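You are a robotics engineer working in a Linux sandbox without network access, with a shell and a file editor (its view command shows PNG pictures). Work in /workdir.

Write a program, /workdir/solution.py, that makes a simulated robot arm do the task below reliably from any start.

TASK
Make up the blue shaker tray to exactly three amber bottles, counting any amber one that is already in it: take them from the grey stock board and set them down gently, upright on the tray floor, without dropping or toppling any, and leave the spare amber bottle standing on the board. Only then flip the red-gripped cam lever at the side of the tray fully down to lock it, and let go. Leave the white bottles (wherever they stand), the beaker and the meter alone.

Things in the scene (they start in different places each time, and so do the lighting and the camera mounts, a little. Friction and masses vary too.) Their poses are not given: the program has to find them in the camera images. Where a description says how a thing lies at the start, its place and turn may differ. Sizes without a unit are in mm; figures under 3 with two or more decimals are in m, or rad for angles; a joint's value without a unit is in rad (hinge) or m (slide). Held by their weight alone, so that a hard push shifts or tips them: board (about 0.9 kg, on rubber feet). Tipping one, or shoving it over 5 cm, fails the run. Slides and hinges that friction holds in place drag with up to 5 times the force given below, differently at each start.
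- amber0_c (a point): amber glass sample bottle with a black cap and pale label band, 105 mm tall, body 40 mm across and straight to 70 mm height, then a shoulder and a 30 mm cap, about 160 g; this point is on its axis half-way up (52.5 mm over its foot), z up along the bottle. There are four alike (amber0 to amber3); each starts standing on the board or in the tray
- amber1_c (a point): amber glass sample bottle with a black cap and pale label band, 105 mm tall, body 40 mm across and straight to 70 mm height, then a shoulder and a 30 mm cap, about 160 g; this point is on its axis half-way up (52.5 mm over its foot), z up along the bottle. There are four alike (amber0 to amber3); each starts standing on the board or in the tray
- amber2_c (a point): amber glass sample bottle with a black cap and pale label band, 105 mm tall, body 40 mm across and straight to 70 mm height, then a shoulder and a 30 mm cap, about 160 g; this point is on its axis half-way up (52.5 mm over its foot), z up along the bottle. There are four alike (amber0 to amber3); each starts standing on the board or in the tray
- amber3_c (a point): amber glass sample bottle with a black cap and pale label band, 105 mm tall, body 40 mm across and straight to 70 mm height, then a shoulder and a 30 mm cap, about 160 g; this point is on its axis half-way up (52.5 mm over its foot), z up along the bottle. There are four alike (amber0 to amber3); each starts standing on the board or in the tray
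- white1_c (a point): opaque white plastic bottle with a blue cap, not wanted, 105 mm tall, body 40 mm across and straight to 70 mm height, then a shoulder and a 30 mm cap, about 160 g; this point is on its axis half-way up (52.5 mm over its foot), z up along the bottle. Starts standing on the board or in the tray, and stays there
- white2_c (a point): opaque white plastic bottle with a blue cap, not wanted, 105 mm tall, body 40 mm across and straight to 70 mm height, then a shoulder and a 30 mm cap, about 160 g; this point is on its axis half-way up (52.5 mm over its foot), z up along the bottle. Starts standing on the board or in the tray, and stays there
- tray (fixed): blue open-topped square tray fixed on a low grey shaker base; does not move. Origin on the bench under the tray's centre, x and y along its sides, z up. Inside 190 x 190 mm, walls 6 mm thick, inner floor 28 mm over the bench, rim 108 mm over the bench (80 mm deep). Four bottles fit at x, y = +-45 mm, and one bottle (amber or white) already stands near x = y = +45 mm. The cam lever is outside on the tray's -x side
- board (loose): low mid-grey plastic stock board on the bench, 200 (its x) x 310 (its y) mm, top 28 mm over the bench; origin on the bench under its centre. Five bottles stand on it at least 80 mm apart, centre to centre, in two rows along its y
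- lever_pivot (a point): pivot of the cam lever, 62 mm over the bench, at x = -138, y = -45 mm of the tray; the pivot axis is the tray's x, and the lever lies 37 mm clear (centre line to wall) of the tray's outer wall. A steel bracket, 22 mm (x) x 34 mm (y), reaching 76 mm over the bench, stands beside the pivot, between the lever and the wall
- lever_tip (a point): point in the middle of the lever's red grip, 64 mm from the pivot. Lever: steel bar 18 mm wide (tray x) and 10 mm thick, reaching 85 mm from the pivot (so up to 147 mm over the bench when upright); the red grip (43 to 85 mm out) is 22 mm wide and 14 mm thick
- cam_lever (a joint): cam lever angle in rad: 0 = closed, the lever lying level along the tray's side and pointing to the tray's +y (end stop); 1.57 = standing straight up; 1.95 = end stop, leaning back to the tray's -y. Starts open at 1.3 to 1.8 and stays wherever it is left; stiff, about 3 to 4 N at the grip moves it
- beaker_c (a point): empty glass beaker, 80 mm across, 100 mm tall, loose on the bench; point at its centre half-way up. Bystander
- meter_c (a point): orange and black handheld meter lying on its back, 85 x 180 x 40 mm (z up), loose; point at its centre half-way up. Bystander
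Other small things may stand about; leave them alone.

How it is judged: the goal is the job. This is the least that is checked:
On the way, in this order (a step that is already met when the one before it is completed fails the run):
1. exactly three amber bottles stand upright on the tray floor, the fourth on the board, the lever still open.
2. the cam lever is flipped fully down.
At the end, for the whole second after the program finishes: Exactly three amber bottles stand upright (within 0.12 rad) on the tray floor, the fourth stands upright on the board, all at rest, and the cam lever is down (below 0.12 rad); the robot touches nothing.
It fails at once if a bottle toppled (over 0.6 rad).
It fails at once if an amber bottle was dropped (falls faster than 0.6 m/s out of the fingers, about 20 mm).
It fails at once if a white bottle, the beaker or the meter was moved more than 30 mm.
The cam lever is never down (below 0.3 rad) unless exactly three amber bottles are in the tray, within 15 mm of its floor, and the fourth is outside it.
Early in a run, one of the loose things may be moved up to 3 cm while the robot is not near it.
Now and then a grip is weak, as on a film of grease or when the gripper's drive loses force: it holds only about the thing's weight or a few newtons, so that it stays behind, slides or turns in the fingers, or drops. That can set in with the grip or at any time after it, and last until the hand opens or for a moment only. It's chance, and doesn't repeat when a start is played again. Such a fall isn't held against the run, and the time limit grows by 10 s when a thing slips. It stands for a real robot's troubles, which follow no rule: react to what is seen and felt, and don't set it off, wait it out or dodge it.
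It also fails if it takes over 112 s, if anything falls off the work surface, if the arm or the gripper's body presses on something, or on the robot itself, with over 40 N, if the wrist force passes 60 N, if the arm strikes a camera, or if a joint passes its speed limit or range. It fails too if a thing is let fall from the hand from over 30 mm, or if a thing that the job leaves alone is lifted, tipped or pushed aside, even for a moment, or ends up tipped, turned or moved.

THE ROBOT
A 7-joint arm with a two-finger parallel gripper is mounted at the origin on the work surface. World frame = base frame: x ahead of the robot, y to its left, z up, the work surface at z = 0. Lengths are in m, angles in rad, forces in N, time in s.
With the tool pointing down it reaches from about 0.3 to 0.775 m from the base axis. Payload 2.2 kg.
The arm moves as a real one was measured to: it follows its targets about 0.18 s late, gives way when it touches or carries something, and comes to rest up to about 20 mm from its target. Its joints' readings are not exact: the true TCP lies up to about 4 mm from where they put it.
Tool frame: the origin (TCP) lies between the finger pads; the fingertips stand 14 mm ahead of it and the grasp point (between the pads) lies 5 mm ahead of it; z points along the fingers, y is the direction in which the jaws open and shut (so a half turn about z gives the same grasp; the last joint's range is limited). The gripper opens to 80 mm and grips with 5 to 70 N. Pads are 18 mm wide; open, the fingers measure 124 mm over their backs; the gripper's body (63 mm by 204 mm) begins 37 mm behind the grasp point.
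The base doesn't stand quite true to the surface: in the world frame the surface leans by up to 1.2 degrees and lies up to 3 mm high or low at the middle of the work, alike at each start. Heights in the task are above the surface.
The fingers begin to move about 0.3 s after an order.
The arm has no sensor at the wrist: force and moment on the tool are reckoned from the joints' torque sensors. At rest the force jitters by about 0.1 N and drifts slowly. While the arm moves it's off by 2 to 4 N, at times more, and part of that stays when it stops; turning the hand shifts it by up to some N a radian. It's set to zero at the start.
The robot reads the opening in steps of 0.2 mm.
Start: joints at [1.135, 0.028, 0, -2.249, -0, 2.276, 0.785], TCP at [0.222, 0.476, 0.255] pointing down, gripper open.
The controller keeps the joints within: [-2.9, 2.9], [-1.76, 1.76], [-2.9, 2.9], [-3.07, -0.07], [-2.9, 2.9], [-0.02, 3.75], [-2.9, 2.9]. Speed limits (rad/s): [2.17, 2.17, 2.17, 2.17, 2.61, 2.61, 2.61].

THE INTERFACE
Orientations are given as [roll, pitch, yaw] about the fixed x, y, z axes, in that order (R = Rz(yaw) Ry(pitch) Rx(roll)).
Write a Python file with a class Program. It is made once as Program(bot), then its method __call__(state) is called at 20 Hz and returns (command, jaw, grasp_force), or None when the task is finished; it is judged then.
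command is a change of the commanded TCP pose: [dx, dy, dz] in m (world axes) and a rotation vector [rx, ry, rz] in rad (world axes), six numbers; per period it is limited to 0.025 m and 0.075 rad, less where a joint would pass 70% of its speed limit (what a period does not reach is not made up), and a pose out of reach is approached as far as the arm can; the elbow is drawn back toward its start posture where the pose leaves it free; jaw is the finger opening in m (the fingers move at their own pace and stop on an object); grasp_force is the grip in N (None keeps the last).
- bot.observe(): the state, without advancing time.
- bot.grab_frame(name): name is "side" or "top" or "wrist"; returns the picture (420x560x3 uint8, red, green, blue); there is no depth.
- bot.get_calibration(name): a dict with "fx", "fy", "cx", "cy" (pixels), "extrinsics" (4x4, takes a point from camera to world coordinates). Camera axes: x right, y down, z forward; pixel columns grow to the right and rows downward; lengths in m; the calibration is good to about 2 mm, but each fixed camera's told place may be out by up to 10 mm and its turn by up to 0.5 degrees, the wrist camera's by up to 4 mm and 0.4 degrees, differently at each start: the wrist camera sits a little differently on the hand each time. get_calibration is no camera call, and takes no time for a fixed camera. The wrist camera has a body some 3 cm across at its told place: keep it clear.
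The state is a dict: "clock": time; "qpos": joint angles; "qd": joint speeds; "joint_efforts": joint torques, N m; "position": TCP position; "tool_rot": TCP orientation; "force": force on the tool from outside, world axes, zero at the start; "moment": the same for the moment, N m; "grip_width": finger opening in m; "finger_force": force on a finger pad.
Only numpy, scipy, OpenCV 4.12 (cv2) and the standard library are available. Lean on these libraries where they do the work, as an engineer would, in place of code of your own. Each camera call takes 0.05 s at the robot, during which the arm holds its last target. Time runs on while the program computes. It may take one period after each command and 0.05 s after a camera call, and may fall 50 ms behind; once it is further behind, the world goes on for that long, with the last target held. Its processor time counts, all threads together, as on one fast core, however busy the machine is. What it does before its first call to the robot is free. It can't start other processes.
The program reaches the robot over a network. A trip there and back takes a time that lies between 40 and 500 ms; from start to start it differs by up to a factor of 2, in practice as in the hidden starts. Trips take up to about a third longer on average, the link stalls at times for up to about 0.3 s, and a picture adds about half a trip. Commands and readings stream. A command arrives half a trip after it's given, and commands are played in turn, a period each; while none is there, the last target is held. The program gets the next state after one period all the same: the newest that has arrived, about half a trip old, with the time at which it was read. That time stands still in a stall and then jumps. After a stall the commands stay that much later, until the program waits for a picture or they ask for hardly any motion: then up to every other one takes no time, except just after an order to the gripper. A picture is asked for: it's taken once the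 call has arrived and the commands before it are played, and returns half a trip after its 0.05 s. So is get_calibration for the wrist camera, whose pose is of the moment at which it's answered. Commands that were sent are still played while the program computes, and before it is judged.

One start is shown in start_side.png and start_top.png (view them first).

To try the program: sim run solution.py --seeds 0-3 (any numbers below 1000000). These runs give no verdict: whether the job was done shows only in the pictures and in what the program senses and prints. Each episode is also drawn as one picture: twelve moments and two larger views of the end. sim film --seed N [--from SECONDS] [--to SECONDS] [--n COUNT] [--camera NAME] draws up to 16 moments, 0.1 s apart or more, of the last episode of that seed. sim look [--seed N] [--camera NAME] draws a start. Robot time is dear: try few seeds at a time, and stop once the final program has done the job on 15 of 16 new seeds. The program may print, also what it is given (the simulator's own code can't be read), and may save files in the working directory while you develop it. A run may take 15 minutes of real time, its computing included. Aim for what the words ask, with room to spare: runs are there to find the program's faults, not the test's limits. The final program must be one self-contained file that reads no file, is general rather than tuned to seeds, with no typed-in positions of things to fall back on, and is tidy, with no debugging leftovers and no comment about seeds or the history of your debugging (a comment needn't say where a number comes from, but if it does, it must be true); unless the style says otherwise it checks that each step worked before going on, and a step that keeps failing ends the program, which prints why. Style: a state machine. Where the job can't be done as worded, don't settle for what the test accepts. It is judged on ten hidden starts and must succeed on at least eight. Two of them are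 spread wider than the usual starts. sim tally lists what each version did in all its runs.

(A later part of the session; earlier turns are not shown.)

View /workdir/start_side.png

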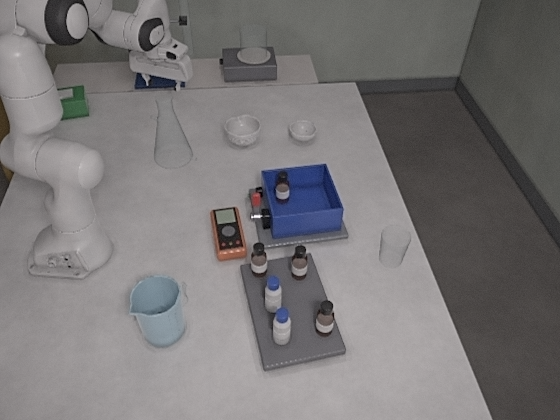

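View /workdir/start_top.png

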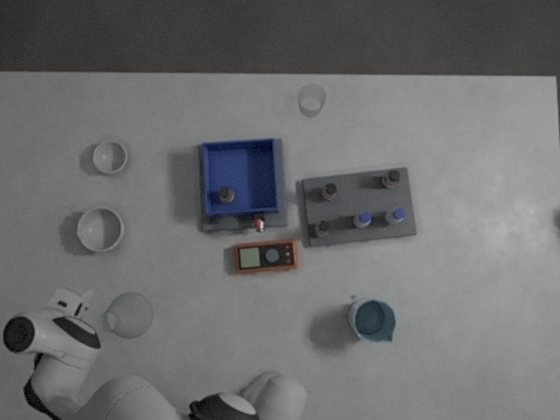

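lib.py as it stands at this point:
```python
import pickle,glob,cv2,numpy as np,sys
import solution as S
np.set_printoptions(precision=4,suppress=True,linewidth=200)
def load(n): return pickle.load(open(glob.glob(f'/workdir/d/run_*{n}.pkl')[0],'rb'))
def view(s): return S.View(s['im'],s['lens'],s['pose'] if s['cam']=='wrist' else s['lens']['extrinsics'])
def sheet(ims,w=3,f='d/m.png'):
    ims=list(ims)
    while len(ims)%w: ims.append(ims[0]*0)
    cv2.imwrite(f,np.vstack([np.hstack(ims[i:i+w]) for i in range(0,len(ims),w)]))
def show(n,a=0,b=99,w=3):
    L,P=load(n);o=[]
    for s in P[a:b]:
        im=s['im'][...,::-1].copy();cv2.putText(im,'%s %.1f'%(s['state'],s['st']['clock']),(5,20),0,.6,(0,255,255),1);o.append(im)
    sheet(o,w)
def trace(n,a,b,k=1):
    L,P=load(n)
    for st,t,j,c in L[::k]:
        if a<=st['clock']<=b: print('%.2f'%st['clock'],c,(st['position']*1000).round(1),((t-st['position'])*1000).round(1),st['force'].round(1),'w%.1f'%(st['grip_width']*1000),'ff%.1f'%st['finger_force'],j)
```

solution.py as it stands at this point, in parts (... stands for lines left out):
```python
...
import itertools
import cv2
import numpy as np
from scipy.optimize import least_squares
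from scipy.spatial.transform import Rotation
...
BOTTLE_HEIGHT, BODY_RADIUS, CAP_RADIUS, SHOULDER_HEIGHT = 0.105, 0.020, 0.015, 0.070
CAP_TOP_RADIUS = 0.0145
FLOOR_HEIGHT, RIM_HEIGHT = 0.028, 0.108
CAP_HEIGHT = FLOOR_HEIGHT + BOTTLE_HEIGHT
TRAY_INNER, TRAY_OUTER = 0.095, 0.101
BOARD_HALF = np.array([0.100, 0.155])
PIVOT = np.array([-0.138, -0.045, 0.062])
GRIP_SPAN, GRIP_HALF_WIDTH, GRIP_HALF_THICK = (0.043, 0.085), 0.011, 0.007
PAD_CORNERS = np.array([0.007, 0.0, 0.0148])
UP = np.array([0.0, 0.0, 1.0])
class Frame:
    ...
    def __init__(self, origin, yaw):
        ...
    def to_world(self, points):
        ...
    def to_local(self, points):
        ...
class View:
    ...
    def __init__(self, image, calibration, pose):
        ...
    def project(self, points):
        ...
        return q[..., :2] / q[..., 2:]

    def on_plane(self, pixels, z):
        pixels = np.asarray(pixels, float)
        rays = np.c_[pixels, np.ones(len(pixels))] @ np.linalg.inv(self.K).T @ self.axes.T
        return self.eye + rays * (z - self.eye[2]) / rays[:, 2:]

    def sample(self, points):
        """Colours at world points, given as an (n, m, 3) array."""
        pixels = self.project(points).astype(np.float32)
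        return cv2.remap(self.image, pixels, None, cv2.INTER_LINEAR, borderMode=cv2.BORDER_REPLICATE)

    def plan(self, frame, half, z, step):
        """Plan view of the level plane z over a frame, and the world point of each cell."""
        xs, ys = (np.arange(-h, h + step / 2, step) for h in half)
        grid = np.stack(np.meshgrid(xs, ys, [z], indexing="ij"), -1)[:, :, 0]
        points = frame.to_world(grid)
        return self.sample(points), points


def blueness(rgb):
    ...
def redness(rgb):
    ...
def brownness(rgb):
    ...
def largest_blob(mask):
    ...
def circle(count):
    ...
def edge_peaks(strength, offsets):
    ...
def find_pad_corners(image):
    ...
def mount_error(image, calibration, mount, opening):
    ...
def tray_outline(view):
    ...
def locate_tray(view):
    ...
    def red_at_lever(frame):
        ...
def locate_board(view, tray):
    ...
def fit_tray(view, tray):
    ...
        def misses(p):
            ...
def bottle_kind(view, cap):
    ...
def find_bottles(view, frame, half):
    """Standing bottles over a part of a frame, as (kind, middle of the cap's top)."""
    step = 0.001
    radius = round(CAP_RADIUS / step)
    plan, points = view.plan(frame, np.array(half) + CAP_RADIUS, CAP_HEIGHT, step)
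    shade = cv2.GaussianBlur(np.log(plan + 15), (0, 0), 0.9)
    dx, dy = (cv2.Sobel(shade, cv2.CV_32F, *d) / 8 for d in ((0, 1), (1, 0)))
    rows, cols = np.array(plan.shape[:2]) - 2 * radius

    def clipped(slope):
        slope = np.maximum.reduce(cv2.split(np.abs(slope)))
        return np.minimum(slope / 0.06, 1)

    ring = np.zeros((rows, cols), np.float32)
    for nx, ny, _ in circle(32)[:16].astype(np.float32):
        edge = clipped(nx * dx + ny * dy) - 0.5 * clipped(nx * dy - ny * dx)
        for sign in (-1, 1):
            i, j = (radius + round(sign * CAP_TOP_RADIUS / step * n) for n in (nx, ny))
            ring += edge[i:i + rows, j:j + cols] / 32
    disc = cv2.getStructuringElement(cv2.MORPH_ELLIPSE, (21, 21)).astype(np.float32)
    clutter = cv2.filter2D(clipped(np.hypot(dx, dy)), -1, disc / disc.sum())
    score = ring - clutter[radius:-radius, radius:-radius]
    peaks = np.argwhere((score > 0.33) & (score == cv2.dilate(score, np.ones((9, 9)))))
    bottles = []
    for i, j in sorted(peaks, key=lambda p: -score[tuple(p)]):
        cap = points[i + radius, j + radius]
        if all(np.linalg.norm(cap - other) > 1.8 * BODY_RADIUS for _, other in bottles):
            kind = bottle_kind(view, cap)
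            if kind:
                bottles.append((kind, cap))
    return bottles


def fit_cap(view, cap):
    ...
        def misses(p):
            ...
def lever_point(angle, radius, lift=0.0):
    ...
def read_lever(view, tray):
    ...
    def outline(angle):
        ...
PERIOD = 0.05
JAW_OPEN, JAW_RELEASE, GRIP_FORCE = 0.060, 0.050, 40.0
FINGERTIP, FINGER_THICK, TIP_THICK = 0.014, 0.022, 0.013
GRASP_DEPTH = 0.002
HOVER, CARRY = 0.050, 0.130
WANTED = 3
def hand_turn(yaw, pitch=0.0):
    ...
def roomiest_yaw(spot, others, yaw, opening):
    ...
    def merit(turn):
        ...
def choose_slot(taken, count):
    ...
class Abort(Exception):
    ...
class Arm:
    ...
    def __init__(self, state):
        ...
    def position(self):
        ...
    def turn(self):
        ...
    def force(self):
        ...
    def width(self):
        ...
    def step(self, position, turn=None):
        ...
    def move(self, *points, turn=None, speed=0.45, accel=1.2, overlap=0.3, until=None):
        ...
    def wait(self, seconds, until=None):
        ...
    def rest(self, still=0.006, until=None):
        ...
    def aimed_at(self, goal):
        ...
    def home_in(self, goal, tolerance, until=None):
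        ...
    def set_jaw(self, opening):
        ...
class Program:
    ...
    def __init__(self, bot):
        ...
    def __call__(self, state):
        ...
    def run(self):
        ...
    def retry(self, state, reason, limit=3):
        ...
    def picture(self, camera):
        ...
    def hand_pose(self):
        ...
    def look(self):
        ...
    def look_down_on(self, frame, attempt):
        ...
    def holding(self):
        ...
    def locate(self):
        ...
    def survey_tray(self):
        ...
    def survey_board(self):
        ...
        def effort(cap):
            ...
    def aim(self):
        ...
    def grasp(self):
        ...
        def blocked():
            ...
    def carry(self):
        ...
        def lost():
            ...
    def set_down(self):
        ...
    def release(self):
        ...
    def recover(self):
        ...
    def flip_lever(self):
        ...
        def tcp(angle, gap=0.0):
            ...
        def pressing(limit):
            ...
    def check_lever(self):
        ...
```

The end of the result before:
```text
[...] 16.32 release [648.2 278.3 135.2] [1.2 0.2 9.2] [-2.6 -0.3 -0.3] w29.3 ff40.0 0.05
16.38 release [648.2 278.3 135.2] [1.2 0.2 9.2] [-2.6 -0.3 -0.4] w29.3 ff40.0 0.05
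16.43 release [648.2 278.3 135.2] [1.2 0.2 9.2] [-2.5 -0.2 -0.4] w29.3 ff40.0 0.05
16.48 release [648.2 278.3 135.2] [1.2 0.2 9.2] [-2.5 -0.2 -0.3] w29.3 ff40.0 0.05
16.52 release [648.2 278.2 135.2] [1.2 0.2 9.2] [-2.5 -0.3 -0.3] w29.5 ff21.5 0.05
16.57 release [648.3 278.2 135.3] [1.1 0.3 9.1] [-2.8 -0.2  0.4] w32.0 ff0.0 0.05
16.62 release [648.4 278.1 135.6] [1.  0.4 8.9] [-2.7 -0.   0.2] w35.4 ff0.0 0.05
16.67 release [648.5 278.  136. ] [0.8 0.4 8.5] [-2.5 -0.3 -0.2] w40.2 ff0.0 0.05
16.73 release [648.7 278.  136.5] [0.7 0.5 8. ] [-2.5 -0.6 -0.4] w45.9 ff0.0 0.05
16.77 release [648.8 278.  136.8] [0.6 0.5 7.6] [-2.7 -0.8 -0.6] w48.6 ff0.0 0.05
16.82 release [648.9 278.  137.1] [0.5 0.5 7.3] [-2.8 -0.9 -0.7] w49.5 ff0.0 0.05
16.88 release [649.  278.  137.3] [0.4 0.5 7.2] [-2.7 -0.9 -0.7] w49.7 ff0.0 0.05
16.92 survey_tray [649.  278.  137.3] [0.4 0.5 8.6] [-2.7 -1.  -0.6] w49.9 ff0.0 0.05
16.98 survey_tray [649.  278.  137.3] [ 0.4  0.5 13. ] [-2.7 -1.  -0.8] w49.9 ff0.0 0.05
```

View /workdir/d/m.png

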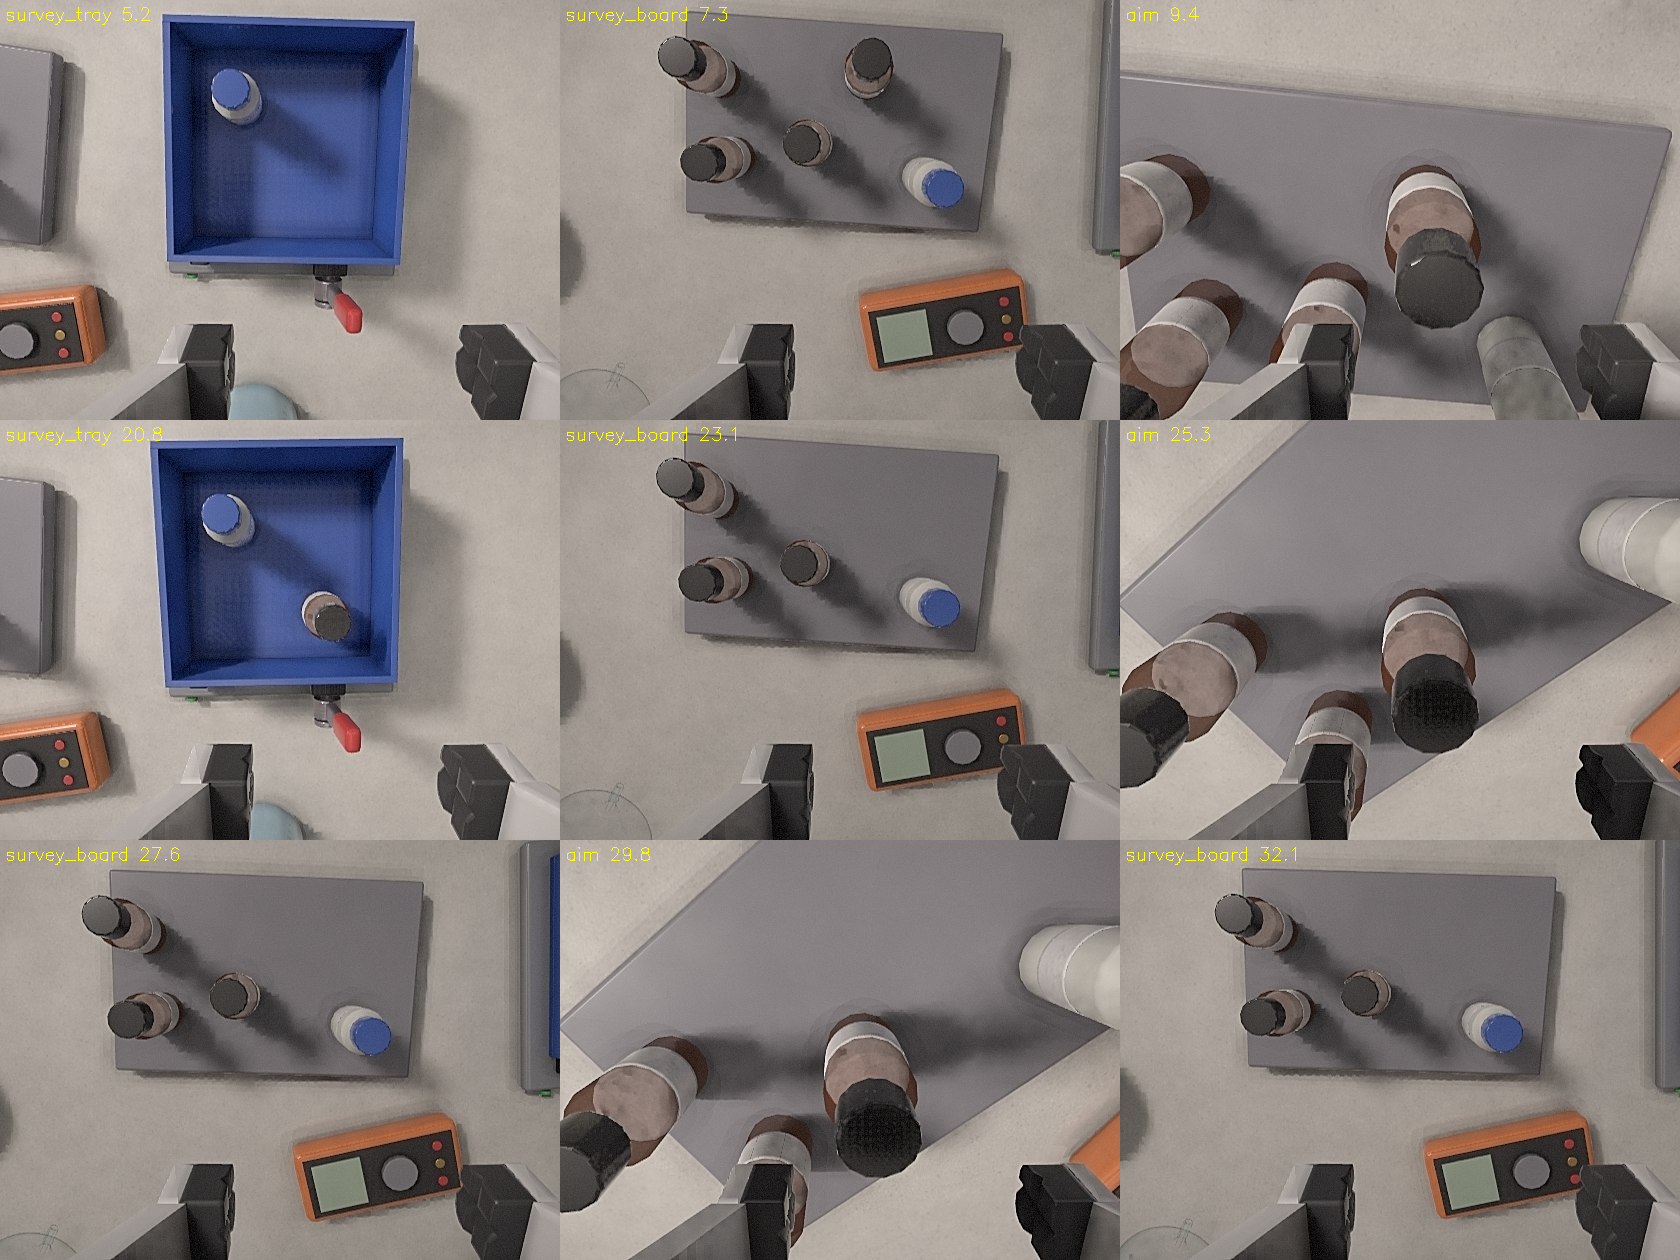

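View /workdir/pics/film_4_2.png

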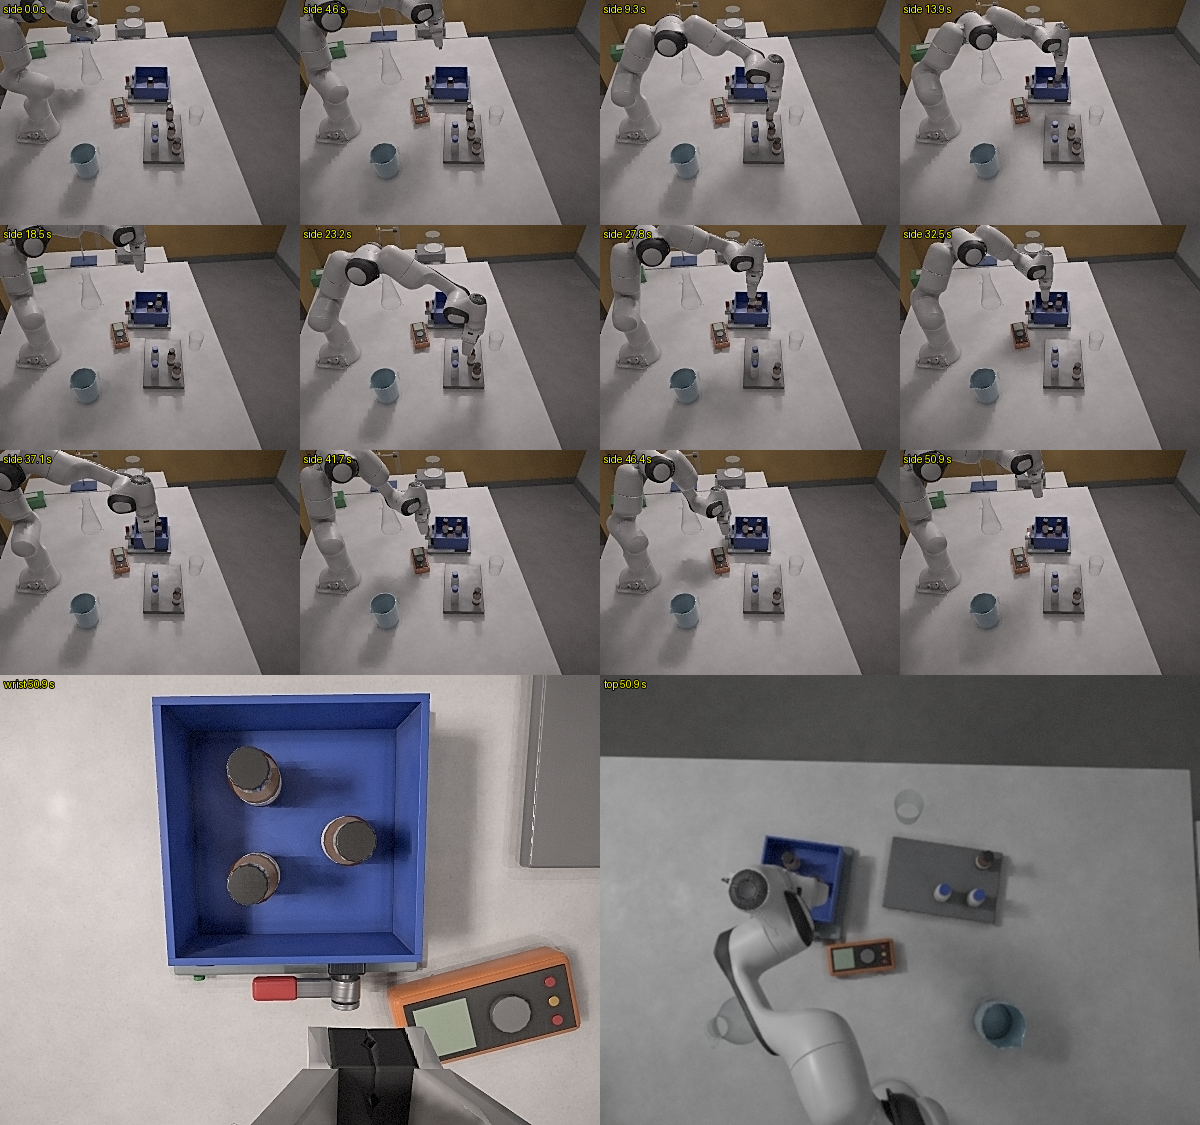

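```bash
cd /workdir; python3 -c "
from lib import *
for n in ('766628','646319'):
  L,P=load(n)
  for s in P[2:]:
    v=view(s)
    if s['state'] in('survey_tray','check_lever'):
        t=S.fit_tray(v,S.Frame(*s['tray']));print(s['state'],t.origin,round(t.yaw,3),s['st']['tool_rot'],[S.fit_cap(v,c) for k,c in S.find_bottles(v,t,(.08,.08))])
    if s['state']=='survey_board': print('board',[S.fit_cap(v,c) for k,c in S.find_bottles(v,S.Frame(*s['board']),(.12,.18))])
    if s['state']=='aim':
        b=S.find_bottles(v,S.Frame([*s['cap'][:2],0],0),(.035,.035));print('aim',s['cap'],[(c,S.fit_cap(v,c)) for k,c in b])
  for (a,b) in zip(L,L[1:]):
    if a[3]!=b[3] and b[3] in('carry','release'):print(b[3],b[0]['position'],b[0]['tool_rot'])
o=[]
for n in ('766628','646319'):
  L,P=load(n)
  for s in P:
    if s['state']=='aim': o.append(cv2.resize((255*(s['im'][150:350,220:420,::-1]/255)**.6).astype('uint8'),None,fx=2.5,fy=2.5,interpolation=cv2.INTER_CUBIC))
sheet(o[:6])
"
```

View /workdir/d/m.png

```text
survey_tray [ 0.5989  0.2443 -0.0027] -0.162 [-3.1369 -0.1605 -0.1062] [array([0.5895, 0.2039, 0.1389])]
board [array([ 0.5701, -0.1336,  0.1342]), array([ 0.5533, -0.2236,  0.1277]), array([ 0.6675, -0.0323,  0.1328]), array([ 0.6485, -0.1606,  0.1316]), array([ 0.6565, -0.2509,  0.13  ])]
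aim [ 0.6684 -0.0303  0.133 ] [(array([ 0.6624, -0.0253,  0.133 ]), array([ 0.6641, -0.0235,  0.1341]))]
survey_tray [ 0.5991  0.2446 -0.0031] -0.162 [-3.1398 -0.1549 -0.1465] [array([0.6511, 0.2692, 0.1473]), array([0.5896, 0.2041, 0.1385])]
board [array([ 0.5698, -0.1336,  0.1325]), array([ 0.5527, -0.2244,  0.1255]), array([ 0.6484, -0.1604,  0.1328]), array([ 0.6558, -0.2491,  0.1337])]
aim [ 0.6494 -0.161   0.133 ] [(array([ 0.6484, -0.153 ,  0.133 ]), array([ 0.6478, -0.1525,  0.1305]))]
survey_tray [ 0.5989  0.245  -0.0031] -0.162 [-3.1312 -0.1669 -0.1725] [array([0.6511, 0.2696, 0.1472]), array([0.5895, 0.2044, 0.1399]), array([0.5733, 0.2852, 0.1446])]
board [array([ 0.5699, -0.1336,  0.1326]), array([ 0.553 , -0.224 ,  0.1272]), array([ 0.6563, -0.2505,  0.1306])]
check_lever [ 0.5991  0.246  -0.0027] -0.161 [ 3.1378 -0.1942 -0.1741] [array([0.6509, 0.2704, 0.1474]), array([0.5897, 0.2051, 0.1383]), array([0.5732, 0.2862, 0.1434])]
carry [ 0.6644 -0.0226  0.1313] [-3.1383  0.0059 -0.1483]
release [0.6482 0.2784 0.1352] [ 3.1374 -0.0014 -0.1507]
carry [ 0.6482 -0.1521  0.1296] [ 3.1415  0.0063 -0.5484]
release [0.5666 0.2919 0.1349] [ 3.1338 -0.0086 -0.1558]
survey_tray [ 0.5562 -0.2999 -0.0017] -0.012 [ 3.1273 -0.1792  0.0118] [array([ 0.5998, -0.2557,  0.1264])]
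board [array([0.5079, 0.0144, 0.134 ]), array([0.5406, 0.2053, 0.1276]), array([0.6075, 0.0654, 0.1357]), array([0.5496, 0.1224, 0.1333]), array([0.6228, 0.2152, 0.1185])]
aim [0.6077 0.0646 0.133 ] [(array([0.6057, 0.0716, 0.133 ]), array([0.6065, 0.072 , 0.1351]))]
survey_tray [ 0.5566 -0.2998 -0.0015] -0.012 [ 3.1275 -0.166  -0.0263] [array([ 0.6002, -0.2554,  0.1256]), array([ 0.5122, -0.3412,  0.1243])]
board [array([0.5075, 0.0153, 0.1361]), array([0.5401, 0.2051, 0.1291]), array([0.5488, 0.123 , 0.1307]), array([0.6216, 0.2143, 0.1221])]
aim [0.5485 0.1219 0.133 ] []
board [array([0.5078, 0.0148, 0.131 ]), array([0.5411, 0.2053, 0.1304]), array([0.55  , 0.1236, 0.1322]), array([0.6226, 0.2153, 0.122 ])]
aim [0.5497 0.1238 0.133 ] []
board [array([0.5076, 0.0146, 0.1316]), array([0.5406, 0.2057, 0.1287]), array([0.5497, 0.1232, 0.1333]), array([0.6225, 0.2152, 0.1214])]
aim [0.5506 0.1228 0.133 ] []
board [array([0.5076, 0.0144, 0.1318]), array([0.5496, 0.1233, 0.1321]), array([0.5407, 0.2056, 0.1285]), array([0.6224, 0.2152, 0.1206])]
aim [0.5496 0.1228 0.133 ] []
carry [0.6052 0.0711 0.1346] [-3.1408  0.0059 -0.0248]
release [ 0.5147 -0.3393  0.1286] [-3.1365 -0.0025 -0.0203]
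```

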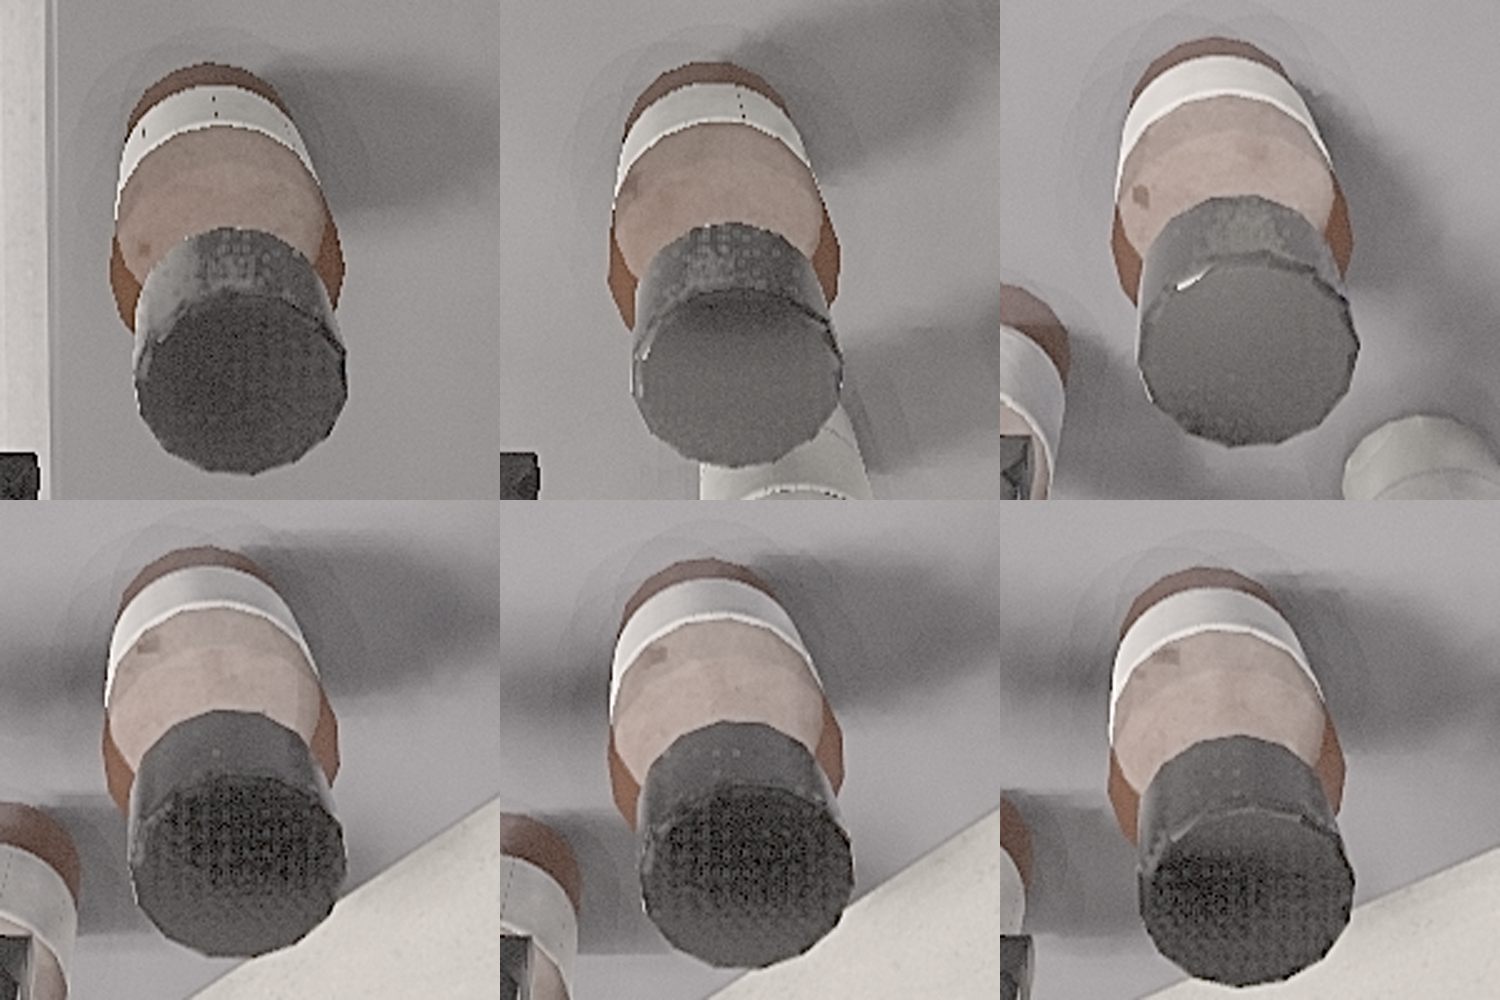

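```bash
cd /workdir; python3 - <<'E'
s=open('solution.py').read()
s=s.replace("""        points = frame.to_world(grid)
        return self.sample(points), points""","""        points = frame.to_world(grid)
        pixels_per_cell = step * self.K[0, 0] / (self.eye[2] - points[0, 0, 2])
        return self.sample(points, cv2.GaussianBlur(self.image, (0, 0), 0.5 * pixels_per_cell)), points""")
s=s.replace("def sample(self, points):","def sample(self, points, image=None):").replace("""        return cv2.remap(self.image, pixels,""","""        image = self.image if image is None else image
        return cv2.remap(image, pixels,""")
s=s.replace("np.log(plan + 15), (0, 0), 0.9","np.log(plan + 25), (0, 0), 0.8").replace("slope / 0.06","slope / 0.05")
open('solution.py','w').write(s)
E
cat solution.py rec.txt > cal.py; cat >> cal.py <<'E'
    def survey_tray(s):
        yield from super().survey_tray()
        arm=s.arm
        for f in (s.tray,s.board):
            for h,dx,dy,yaw,pitch in ((.45,0,0,0,.17),(.45,0,0,1.2,.17),(.45,0,0,-1.2,.17),(.33,0,0,-1.2,.2),(.33,0,0,0,.2),(.33,0,0,1.2,.2),(.42,.07,.07,0,0),(.42,-.07,-.07,0,.35),(.56,0,0,0,.2),(.29,.03,0,0,.1)):
                turn=hand_turn(f.yaw+yaw,pitch)
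                yield from arm.move(f.to_world([dx,dy,h])-turn.apply(s.mount[:3,3]),turn=turn)
                yield from arm.rest(still=0.003)
                s.look()
            yield from arm.move(arm.target+[0,0,.1])
        return None
E
sim run cal.py --seeds 2-3 | grep -v '^ *[0-9]'
```

```text
seed 2: ran (55.48 s, 0.38 s of it while the program computed)
  peaks (forces smoothed over 0.04 s; joint_speed as a share of its limit): {'wrist_N': 2.05, 'joint_speed': 0.68}
  printed:
    rec 1799217759634316
    Done: three amber bottles in the tray, the spare on the board, lever locked.
seed 3: ran (54.24 s, 0.33 s of it while the program computed)
  peaks (forces smoothed over 0.04 s; joint_speed as a share of its limit): {'wrist_N': 2.13, 'joint_speed': 0.59}
  printed:
    rec 1799217759632194
    Done: three amber bottles in the tray, the spare on the board, lever locked.
seed 2 drawn, picture: /workdir/pics/film_6_2.png
seed 3 drawn, picture: /workdir/pics/film_6_3.png
```

```bash
cd /workdir; cat > ba.py <<'E'
from lib import *
from scipy.spatial.transform import Rotation as R
from scipy.optimize import least_squares
DH=[(0,.333,0),(0,0,-np.pi/2),(0,.316,np.pi/2),(.0825,0,np.pi/2),(-.0825,.384,-np.pi/2),(0,0,np.pi/2),(.088,0,np.pi/2)]
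def fk(q):
    T=np.eye(4)
    for (a,d,al),t in zip(DH,q):
        c,s,ca,sa=np.cos(t),np.sin(t),np.cos(al),np.sin(al)
        T=T@np.array([[c,-s,0,a],[s*ca,c*ca,-sa,-d*sa],[s*sa,c*sa,ca,d*ca],[0,0,0,1]])
    return T
def hp(st):
    T=np.eye(4);T[:3,:3]=R.from_euler('xyz',st['tool_rot']).as_matrix();T[:3,3]=st['position'];return T
def gather(n):
    L,P=load(n);P=[s for s in P if s['cam']=='wrist'][2:]
    print('flange->tcp',[(np.linalg.inv(fk(s['st']['qpos']))@hp(s['st']))[:3,3] for s in P[::8]])
    marks=[];obs=[];rim=[]
    tr=S.Frame(*P[0]['tray']);bd=S.Frame(*P[0]['board'])
    for k,s in enumerate(P):
        v=view(s)
        for f,h in((tr,(.08,.08)),(bd,(.11,.17))):
          for kind,c in S.find_bottles(v,f,h):
            c=S.fit_cap(v,c);uv=v.project(c)
            if not(25<uv[0]<535 and 25<uv[1]<300):continue
            c=v.on_plane([uv],.133)[0]
            d=[np.linalg.norm(c-m) for m in marks]
            if not d or min(d)>.03: marks.append(c);i=len(marks)-1
            else:i=int(np.argmin(d))
            obs.append((k,i,*uv))
        if k<10:
            normals=np.repeat(S.circle(4),15,0);along=np.tile(np.linspace(-.085,.085,15),4)[:,None]*np.cross(S.UP,normals)
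            off=np.arange(-.016,.016,.0003);pts=normals*.101+along+.108*S.UP
            b=S.blueness(v.sample(tr.to_world(pts[:,None]+off[:,None]*normals[:,None])))
            sh,stg=S.edge_peaks(-np.gradient(cv2.blur(b,(3,1)),axis=1),off)
            uv=v.project(tr.to_world(pts+sh[:,None]*normals))
            for j in range(0,60,2):
                if stg[j]>.02 and 5<uv[j,0]<555 and 5<uv[j,1]<305: rim.append((k,*normals[j],*uv[j]))
    return P,np.array(marks),np.array(obs),np.array(rim),tr
for n in ('634316','632194'):
    P,marks,obs,rim,tr=gather(n);print(len(marks),len(obs),len(rim))
    c=P[0]['lens'];mount=np.linalg.inv(hp(P[0]['st']))@P[0]['pose'];F=np.linalg.inv(fk(P[0]['st']['qpos']))@hp(P[0]['st'])
    sig={'crot':[.05]*3,'ct':[.01]*3,'q':[.03]*7,'f':[.05],'k':[.2],'c':[30,30],'flex':[.002]*7}
    for use in ([],['crot','ct'],['crot','ct','f','k'],['q'],['crot','ct','f','k','c'],['crot','ct','q'],['crot','ct','q','f','k'],['crot','ct','q','f','k','flex']):
        def unpack(x):
            d={k:np.zeros(len(v)) for k,v in sig.items()};i=0
            for u in use: d[u]=x[i:i+len(sig[u])]*sig[u];i+=len(sig[u])
            return d,x[i:i+6],x[i+6:].reshape(-1,3),i
        def res(x):
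            d,t,M,i=unpack(x);D=np.eye(4);D[:3,:3]=R.from_rotvec(d['crot']).as_matrix();D[:3,3]=d['ct']
            C=np.array([fk(s['st']['qpos']+d['q']+d['flex']*s['st']['joint_efforts'])@F@mount@D for s in P])
            def ray(k,uv):
                p=(uv-[c['cx'],c['cy']]-d['c'])/(c['fx']*(1+d['f']));p=p*(1+d['k']*(p**2).sum(1,keepdims=True))
                return np.einsum('nij,nj->ni',C[k,:3,:3],np.c_[p,np.ones(len(p))]),C[k,:3,3]
            r,o=ray(obs[:,0].astype(int),obs[:,2:]);m=M[obs[:,1].astype(int)]
            e1=(o+r*((m[:,2]-o[:,2])/r[:,2])[:,None]-m)[:,:2].ravel()
            r,o=ray(rim[:,0].astype(int),rim[:,4:]);Rt=R.from_euler('xyz',t[3:]).as_matrix();r=r@Rt;o=(o-t[:3])@Rt
            p=o+r*((.108-o[:,2])/r[:,2])[:,None];e2=(p*rim[:,1:4]).sum(1)-.101
            return np.r_[e1*1000,e2*500,x[:i]]
        i=sum(len(sig[u]) for u in use)
        f=least_squares(res,np.r_[np.zeros(i),tr.origin,0,0,tr.yaw,marks.ravel()],loss='soft_l1',x_scale='jac')
        d,t,M,i=unpack(f.x);print(use,'cost %.1f'%f.cost,{u:d[u] for u in use},'\n     tray',t,'capz',M[:,2])
E
python3 ba.py
```

```text
flange->tcp [array([-0.    , -0.    ,  0.2056]), array([-0.    , -0.    ,  0.2056]), array([-0.    , -0.    ,  0.2056])]
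6 47 221
[] cost 285.3 {} 
     tray [ 0.5986  0.2488  0.0027  0.0324  0.0284 -0.1551] capz [0.1435 0.14   0.1397 0.1398 0.1426 0.1392]
['crot', 'ct'] cost 191.7 {'crot': array([-0.0085, -0.0282, -0.0041]), 'ct': array([ 0.0092,  0.0008, -0.008 ])} 
     tray [ 0.5983  0.2465  0.0107 -0.0066  0.0063 -0.1596] capz [0.149  0.1446 0.1432 0.1452 0.1506 0.1444]
['crot', 'ct', 'f', 'k'] cost 187.6 {'crot': array([-0.0071, -0.0282, -0.0006]), 'ct': array([ 0.0091,  0.0014, -0.0129]), 'f': array([0.0013]), 'k': array([-0.0433])} 
     tray [ 0.5979  0.2469  0.0123 -0.002   0.0104 -0.1635] capz [0.1518 0.1473 0.1432 0.1475 0.1495 0.1463]
['q'] cost 126.5 {'q': array([-0.0001, -0.0082, -0.0116,  0.0098,  0.027 , -0.0035, -0.0607])} 
     tray [ 0.6044  0.2472  0.0109 -0.0292 -0.0041 -0.1214] capz [0.1466 0.1412 0.1395 0.1413 0.1438 0.142 ]
['crot', 'ct', 'f', 'k', 'c'] cost 182.5 {'crot': array([-0.0089, -0.0043, -0.0031]), 'ct': array([ 0.0092,  0.0012, -0.0112]), 'f': array([0.0027]), 'k': array([-0.0472]), 'c': array([10.3683,  1.0778])} 
     tray [ 0.5971  0.2431  0.01   -0.0478  0.015  -0.1593] capz [0.151  0.1458 0.1446 0.1451 0.1416 0.145 ]
['crot', 'ct', 'q'] cost 112.5 {'crot': array([-0.0033,  0.0063, -0.0349]), 'ct': array([-0.0015,  0.0011, -0.0018]), 'q': array([-0.    , -0.0032, -0.0012,  0.0018,  0.0245, -0.0012, -0.0125])} 
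     tray [ 0.5964  0.2518  0.0062 -0.0278  0.0046 -0.122 ] capz [0.142  0.1372 0.1355 0.137  0.1398 0.1369]
['crot', 'ct', 'q', 'f', 'k'] cost 110.0 {'crot': array([-0.0044,  0.0054, -0.0331]), 'ct': array([-0.0014,  0.0011, -0.0011]), 'q': array([-0.    , -0.0051,  0.0015, -0.0009,  0.025 , -0.0002, -0.0119]), 'f': array([-0.0114]), 'k': array([-0.0093])} 
     tray [ 0.5946  0.2534  0.0076 -0.0267  0.009  -0.1218] capz [0.1431 0.1388 0.1364 0.1384 0.1399 0.1368]
['crot', 'ct', 'q', 'f', 'k', 'flex'] cost 109.0 {'crot': array([-0.0041,  0.0055, -0.0354]), 'ct': array([-0.0013,  0.0008,  0.0006]), 'q': array([-0.    , -0.0034, -0.0005,  0.0013,  0.024 ,  0.0004, -0.0124]), 'f': array([-0.0109]), 'k': array([-0.0136]), 'flex': array([ 0.0002, -0.    , -0.0002, -0.0001,  0.001 , -0.0001, -0.0004])} 
     tray [ 0.5945  0.2516  0.004  -0.0292  0.01   -0.121 ] capz [0.1403 0.1361 0.1333 0.1355 0.1368 0.1336]
flange->tcp [array([-0.    , -0.    ,  0.2056]), array([ 0.    , -0.    ,  0.2056]), array([-0.    , -0.    ,  0.2056])]
6 41 226
[] cost 272.0 {} 
     tray [ 0.5544 -0.2979 -0.0072  0.0522  0.0067 -0.0163] capz [0.1367 0.1387 0.1419 0.1451 0.143  0.1464]
['crot', 'ct'] cost 207.9 {'crot': array([ 0.0047, -0.0239,  0.0217]), 'ct': array([ 0.0083,  0.0056, -0.02  ])} 
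     tray [ 0.5556 -0.3014  0.0133  0.0114 -0.0217 -0.0387] capz [0.1556 0.1549 0.1598 0.1648 0.16   0.1634]
['crot', 'ct', 'f', 'k'] cost 198.4 {'crot': array([ 0.0044, -0.025 ,  0.0244]), 'ct': array([ 0.0085,  0.0056, -0.021 ]), 'f': array([-0.0161]), 'k': array([-0.0568])} 
     tray [ 0.5542 -0.301   0.0146  0.0193 -0.0026 -0.0419] capz [0.1574 0.156  0.1611 0.161  0.1617 0.164 ]
['q'] cost 134.3 {'q': array([ 0.0002, -0.004 ,  0.0044,  0.0106,  0.0259, -0.0046, -0.058 ])} 
     tray [ 0.5669 -0.294  -0.0008  0.0087 -0.0228  0.0359] capz [0.1358 0.1393 0.1416 0.143  0.1411 0.1452]
['crot', 'ct', 'f', 'k', 'c'] cost 190.6 {'crot': array([ 0.0371, -0.0042,  0.0227]), 'ct': array([ 0.0087,  0.005 , -0.021 ]), 'f': array([-0.0101]), 'k': array([-0.0672]), 'c': array([  8.8142, -14.6479])} 
     tray [ 0.5558 -0.3044  0.0138 -0.0203 -0.0249 -0.0389] capz [0.1575 0.1558 0.1611 0.1556 0.1601 0.1589]
['crot', 'ct', 'q'] cost 126.7 {'crot': array([ 0.0016,  0.0125, -0.0245]), 'ct': array([-0.0025,  0.003 , -0.0087]), 'q': array([ 0.0001, -0.0042, -0.0002,  0.0116,  0.0246, -0.0063, -0.0112])} 
     tray [ 0.5645 -0.2982  0.0087  0.0029 -0.0248  0.0126] capz [0.1455 0.1482 0.1517 0.1527 0.1507 0.1543]
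['crot', 'ct', 'q', 'f', 'k'] cost 119.5 {'crot': array([-0.0001,  0.0123, -0.024 ]), 'ct': array([-0.0025,  0.003 , -0.0067]), 'q': array([-0.0001, -0.0039,  0.004 ,  0.0086,  0.026 , -0.0059, -0.0111]), 'f': array([-0.021]), 'k': array([-0.012])} 
     tray [ 0.5641 -0.2944  0.0102  0.0067 -0.0199  0.0154] capz [0.1451 0.1477 0.151  0.1511 0.1508 0.1542]
['crot', 'ct', 'q', 'f', 'k', 'flex'] cost 117.6 {'crot': array([-0.0013,  0.0109, -0.0171]), 'ct': array([-0.0025,  0.0027, -0.0076]), 'q': array([ 0.    ,  0.0003,  0.0022,  0.0092,  0.0269, -0.0034, -0.0087]), 'f': array([-0.0251]), 'k': array([-0.0038]), 'flex': array([-0.0002,  0.0002,  0.0001,  0.    , -0.0014, -0.0004,  0.0001])} 
     tray [ 0.566  -0.2968  0.0156  0.     -0.0248  0.0047] capz [0.1493 0.1509 0.1541 0.1547 0.1537 0.1582]
```

```bash
cd /workdir; python3 - <<'E'
src=open('ba.py').read().split("for n in ('634316'")[0]
open('ba0.py','w').write(src)
E
cat > ba2.py <<'E'
from ba0 import *
D=[gather(n) for n in ('634316','632194')]
def build(x,use_f):
    q=x[:7];lean=x[7:9];out=[q/.03];i=11;info=[]
    for P,marks,obs,rim,tr in D:
        c=P[0]['lens'];mount=np.linalg.inv(hp(P[0]['st']))@P[0]['pose'];F=np.linalg.inv(fk(P[0]['st']['qpos']))@hp(P[0]['st'])
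        cr,ct,t=x[i:i+3],x[i+3:i+6],x[i+6:i+10];M=x[i+10:i+10+2*len(marks)].reshape(-1,2);i+=10+2*len(marks)
        X=np.eye(4);X[:3,:3]=R.from_rotvec(cr).as_matrix();pad=(np.linalg.inv(mount)@[.007,0,.0148,1])[:3];X[:3,3]=ct+pad-X[:3,:3]@pad
        C=np.array([fk(s['st']['qpos']+q)@F@mount@X for s in P])
        Rt=(R.from_rotvec([*lean,0])*R.from_euler('z',t[3])).as_matrix()
        def hit(k,uv,z):
            p=(uv-[c['cx'],c['cy']])/(c['fx']*(1+x[9]));p=p*(1+x[10]*(p**2).sum(1,keepdims=True));k=k.astype(int)
            r=np.einsum('nij,nj->ni',C[k,:3,:3],np.c_[p,np.ones(len(p))])@Rt;o=(C[k,:3,3]-t[:3])@Rt
            return o+r*((z-o[:,2])/r[:,2])[:,None]
        e1=(hit(obs[:,0],obs[:,2:],.133)[:,:2]-M[obs[:,1].astype(int)])*1000
        e2=((hit(rim[:,0],rim[:,4:],.108)*rim[:,1:4]).sum(1)-.101)*1000
        out+=[e1.ravel(),e2*.5,cr/.004,ct/.0007];info.append((cr,ct,t,e1,e2))
    out.append(x[9:11]/([.02,.1] if use_f else [1e-5,1e-5]))
    return np.concatenate(out),info
for use_f in (0,1):
    x0=np.concatenate([np.zeros(11)]+[np.r_[np.zeros(6),tr.origin,tr.yaw,tr.to_local(marks)[:,:2].ravel()] for P,marks,obs,rim,tr in D])
    f=least_squares(lambda x:build(x,use_f)[0],x0,loss='soft_l1',x_scale='jac');sd=np.sqrt(np.diag(np.linalg.pinv(f.jac.T@f.jac)))
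    print('cost',f.cost,'q',f.x[:7],'lean,f,k',f.x[7:11],'\nsd',sd[:11])
    for (cr,ct,t,e1,e2),(P,marks,obs,rim,tr) in zip(build(f.x,use_f)[1],D):
        print(cr,ct,t)
        if not use_f:
          for k in range(20):
            m=rim[:,0]==k
            print(k,e1[obs[:,0]==k].round(1).tolist(),[round(float(np.median(e2[m&(rim[:,1:4]@n>.9)])),1) for n in S.circle(4) if (m&(rim[:,1:4]@n>.9)).any()])
    for s in D[0][0][::4]+D[1][0][::4]:
        F=np.eye(4);F[2,3]=.2056;print(((fk(s['st']['qpos']+f.x[:7])@F)[:3,3]-s['st']['position'])*1000,end=' ')
    print()
E
python3 ba2.py
```

```text
flange->tcp [array([-0.    , -0.    ,  0.2056]), array([-0.    , -0.    ,  0.2056]), array([-0.    , -0.    ,  0.2056])]
flange->tcp [array([-0.    , -0.    ,  0.2056]), array([ 0.    , -0.    ,  0.2056]), array([-0.    , -0.    ,  0.2056])]
cost 259.41519158752124 q [-0.     -0.0056  0.0056  0.0101  0.0263 -0.0051 -0.0627] lean,f,k [ 0.0147 -0.0144 -0.     -0.    ] 
sd [0.03   0.0038 0.0031 0.0034 0.0012 0.0019 0.0049 0.002  0.0076 0.     0.    ]
[-0.0025 -0.0037 -0.0023] [ 0.0002  0.0004 -0.0002] [ 0.5992  0.2608  0.0094 -0.1034]
0 [[0.2, 0.8]] [2.2, -1.1, 0.4, -1.6]
1 [[0.2, -0.4]] [2.4, -1.9, 0.3, -1.1]
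2 [[-0.3, 0.3]] [1.0, -1.7, -2.1, -1.9]
3 [[-0.4, -0.2]] [2.1, -1.3, 1.7, -1.2]
4 [[0.4, 0.0]] [-0.6, -0.7]
5 [[0.0, -0.4]] [3.6, -8.6, 0.8, -0.3]
6 [[-0.5, -0.1]] [2.0, 3.3, 0.4, -1.0]
7 [[1.2, 0.7]] [-17.1, -0.7, -0.1, -0.9]
8 [[-0.2, 0.0]] [1.4, -2.3, 1.1, -0.2]
9 [[-0.2, -0.6]] [-0.4, -0.2]
10 [[0.1, 0.1], [-0.1, -0.0], [0.3, 0.3], [0.0, 0.1], [-0.1, 0.1]] []
11 [[-0.5, 0.1], [-0.4, 0.3], [-0.6, 0.3], [-0.5, 0.4]] []
12 [[0.3, 0.5], [0.1, 0.5], [0.1, 0.1], [0.1, 0.5]] []
13 [[-0.1, 0.0], [0.2, -0.0]] []
14 [[-0.2, -0.1], [0.3, 0.0], [0.6, -0.8], [-0.2, -1.1], [0.2, 0.9]] []
15 [[-0.8, -0.3], [-0.5, -0.3]] []
16 [[0.0, -0.5], [0.2, -0.2], [-0.2, -0.2], [-0.2, -0.3]] []
17 [[0.3, -0.0], [0.4, 0.2], [0.5, 0.2], [0.3, 0.1], [0.8, 0.0]] []
18 [[0.7, -0.0], [0.1, 0.3], [-0.6, 0.2], [0.0, -0.6], [-0.4, -0.9]] []
19 [[-0.3, -0.1]] []
[-0.0011  0.0008  0.0007] [ 0.0003  0.     -0.0003] [ 0.5663 -0.2934  0.0006  0.0405]
0 [[0.2, 0.3]] [1.3, -0.8, 0.3, -1.4]
1 [[-1.0, 0.5]] [-2.2, -1.1, 0.8, -1.5]
2 [[0.2, 0.2]] [-1.6, -1.3, -6.5, -1.2]
3 [] [-0.5, -0.4, 0.3, -2.8]
4 [[0.4, -0.1]] [-0.6, 0.5]
5 [] [4.4, -0.6, 1.4, -0.3]
6 [[0.0, -0.8]] [-1.7, -1.5, -0.7, -0.3]
7 [] [-0.8, 1.0, -0.9]
8 [[-0.1, -0.3]] [2.8, -2.0, 0.4, -0.1]
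9 [] [6.3, 0.6]
10 [[0.3, 0.1], [-0.3, 0.2], [-0.3, -0.0], [-0.0, 0.1], [0.1, 0.3]] []
11 [[-0.1, 0.1], [-0.4, -0.3], [-0.4, -0.2]] []
12 [[0.2, 0.9], [-0.2, 0.3], [-0.1, 0.2], [-0.1, 0.5], [0.4, 0.6]] []
13 [[-0.1, -0.1], [0.3, -0.2]] []
14 [[-0.1, -0.6], [0.3, -0.1], [0.3, 0.8]] []
15 [[-0.2, 0.1], [0.4, 0.1]] []
16 [[-0.1, -0.1], [-0.3, -0.4], [-0.1, -0.6], [-0.2, -0.2], [-0.0, -0.5]] []
17 [[0.5, -0.0], [1.5, 0.1], [1.2, 0.2], [0.9, 0.2]] []
18 [[-0.0, 0.5], [-0.4, -0.7], [-0.5, -0.0], [-0.3, -0.4]] []
19 [[-0.8, -0.9], [-0.2, 0.2]] []
[-1.1585  6.4551  7.4175] [1.1381 5.6518 7.1044] [-3.0677  6.6944  7.4034] [2.1612 6.7531 7.2269] [2.5943 7.1918 8.0338] [5.0948 4.3207 7.8069] [5.5741 1.9807 7.4912] [4.2703 6.1862 8.4946] [-0.5181  6.9113  6.6497] [0.1844 7.1302 7.5719] 
cost 245.22539698300787 q [-0.     -0.0053  0.0087  0.0058  0.027  -0.0031 -0.0541] lean,f,k [ 0.0134 -0.0076 -0.0191 -0.0029] 
sd [0.03   0.0037 0.0032 0.0034 0.0011 0.002  0.0051 0.0019 0.0075 0.0035 0.0079]
[-0.0045 -0.004  -0.0018] [ 0.0001  0.0009 -0.    ] [ 0.5962  0.2622  0.0114 -0.1092]
[-0.0035  0.0012  0.0005] [ 0.0002  0.0004 -0.0001] [ 0.5652 -0.2907  0.0031  0.0353]
[-2.7306  7.8533  5.2785] [-0.9112  6.8969  5.1364] [-4.2353  8.3563  5.1973] [1.5801 8.7965 5.0951] [2.0318 9.2868 5.953 ] [5.3674 6.356  5.6834] [5.4053 4.2756 5.5633] [4.959  8.0185 6.3076] [-1.8187  8.3486  4.5628] [-1.1682  8.6896  5.5175]
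```

```bash
cd /workdir; python3 -c "
from lib import *
o=[]
for n in ('634316','632194'):
  L,P=load(n);s=P[3];v=view(s);t=S.fit_tray(v,S.Frame(*s['tray']))
  for i,j in((1,1),(1,-1),(-1,1),(-1,-1)):
    im=cv2.resize(s['im'][...,::-1],None,fx=6,fy=6,interpolation=cv2.INTER_NEAREST)
    q=((v.project(t.to_world([[.101*a,.101*b,.108] for a,b in((-1,-1),(1,-1),(1,1),(-1,1))]))+.5)*6).astype(np.int32)
    cv2.polylines(im,[q],True,(0,255,0));im=cv2.copyMakeBorder(im,200,200,200,200,0)
    u,w=((v.project(t.to_world([.095*i,.095*j,.108])))*6).astype(int)
    o.append(im[w:w+400,u:u+400])
sheet(o,4)"
```

View /workdir/d/m.png

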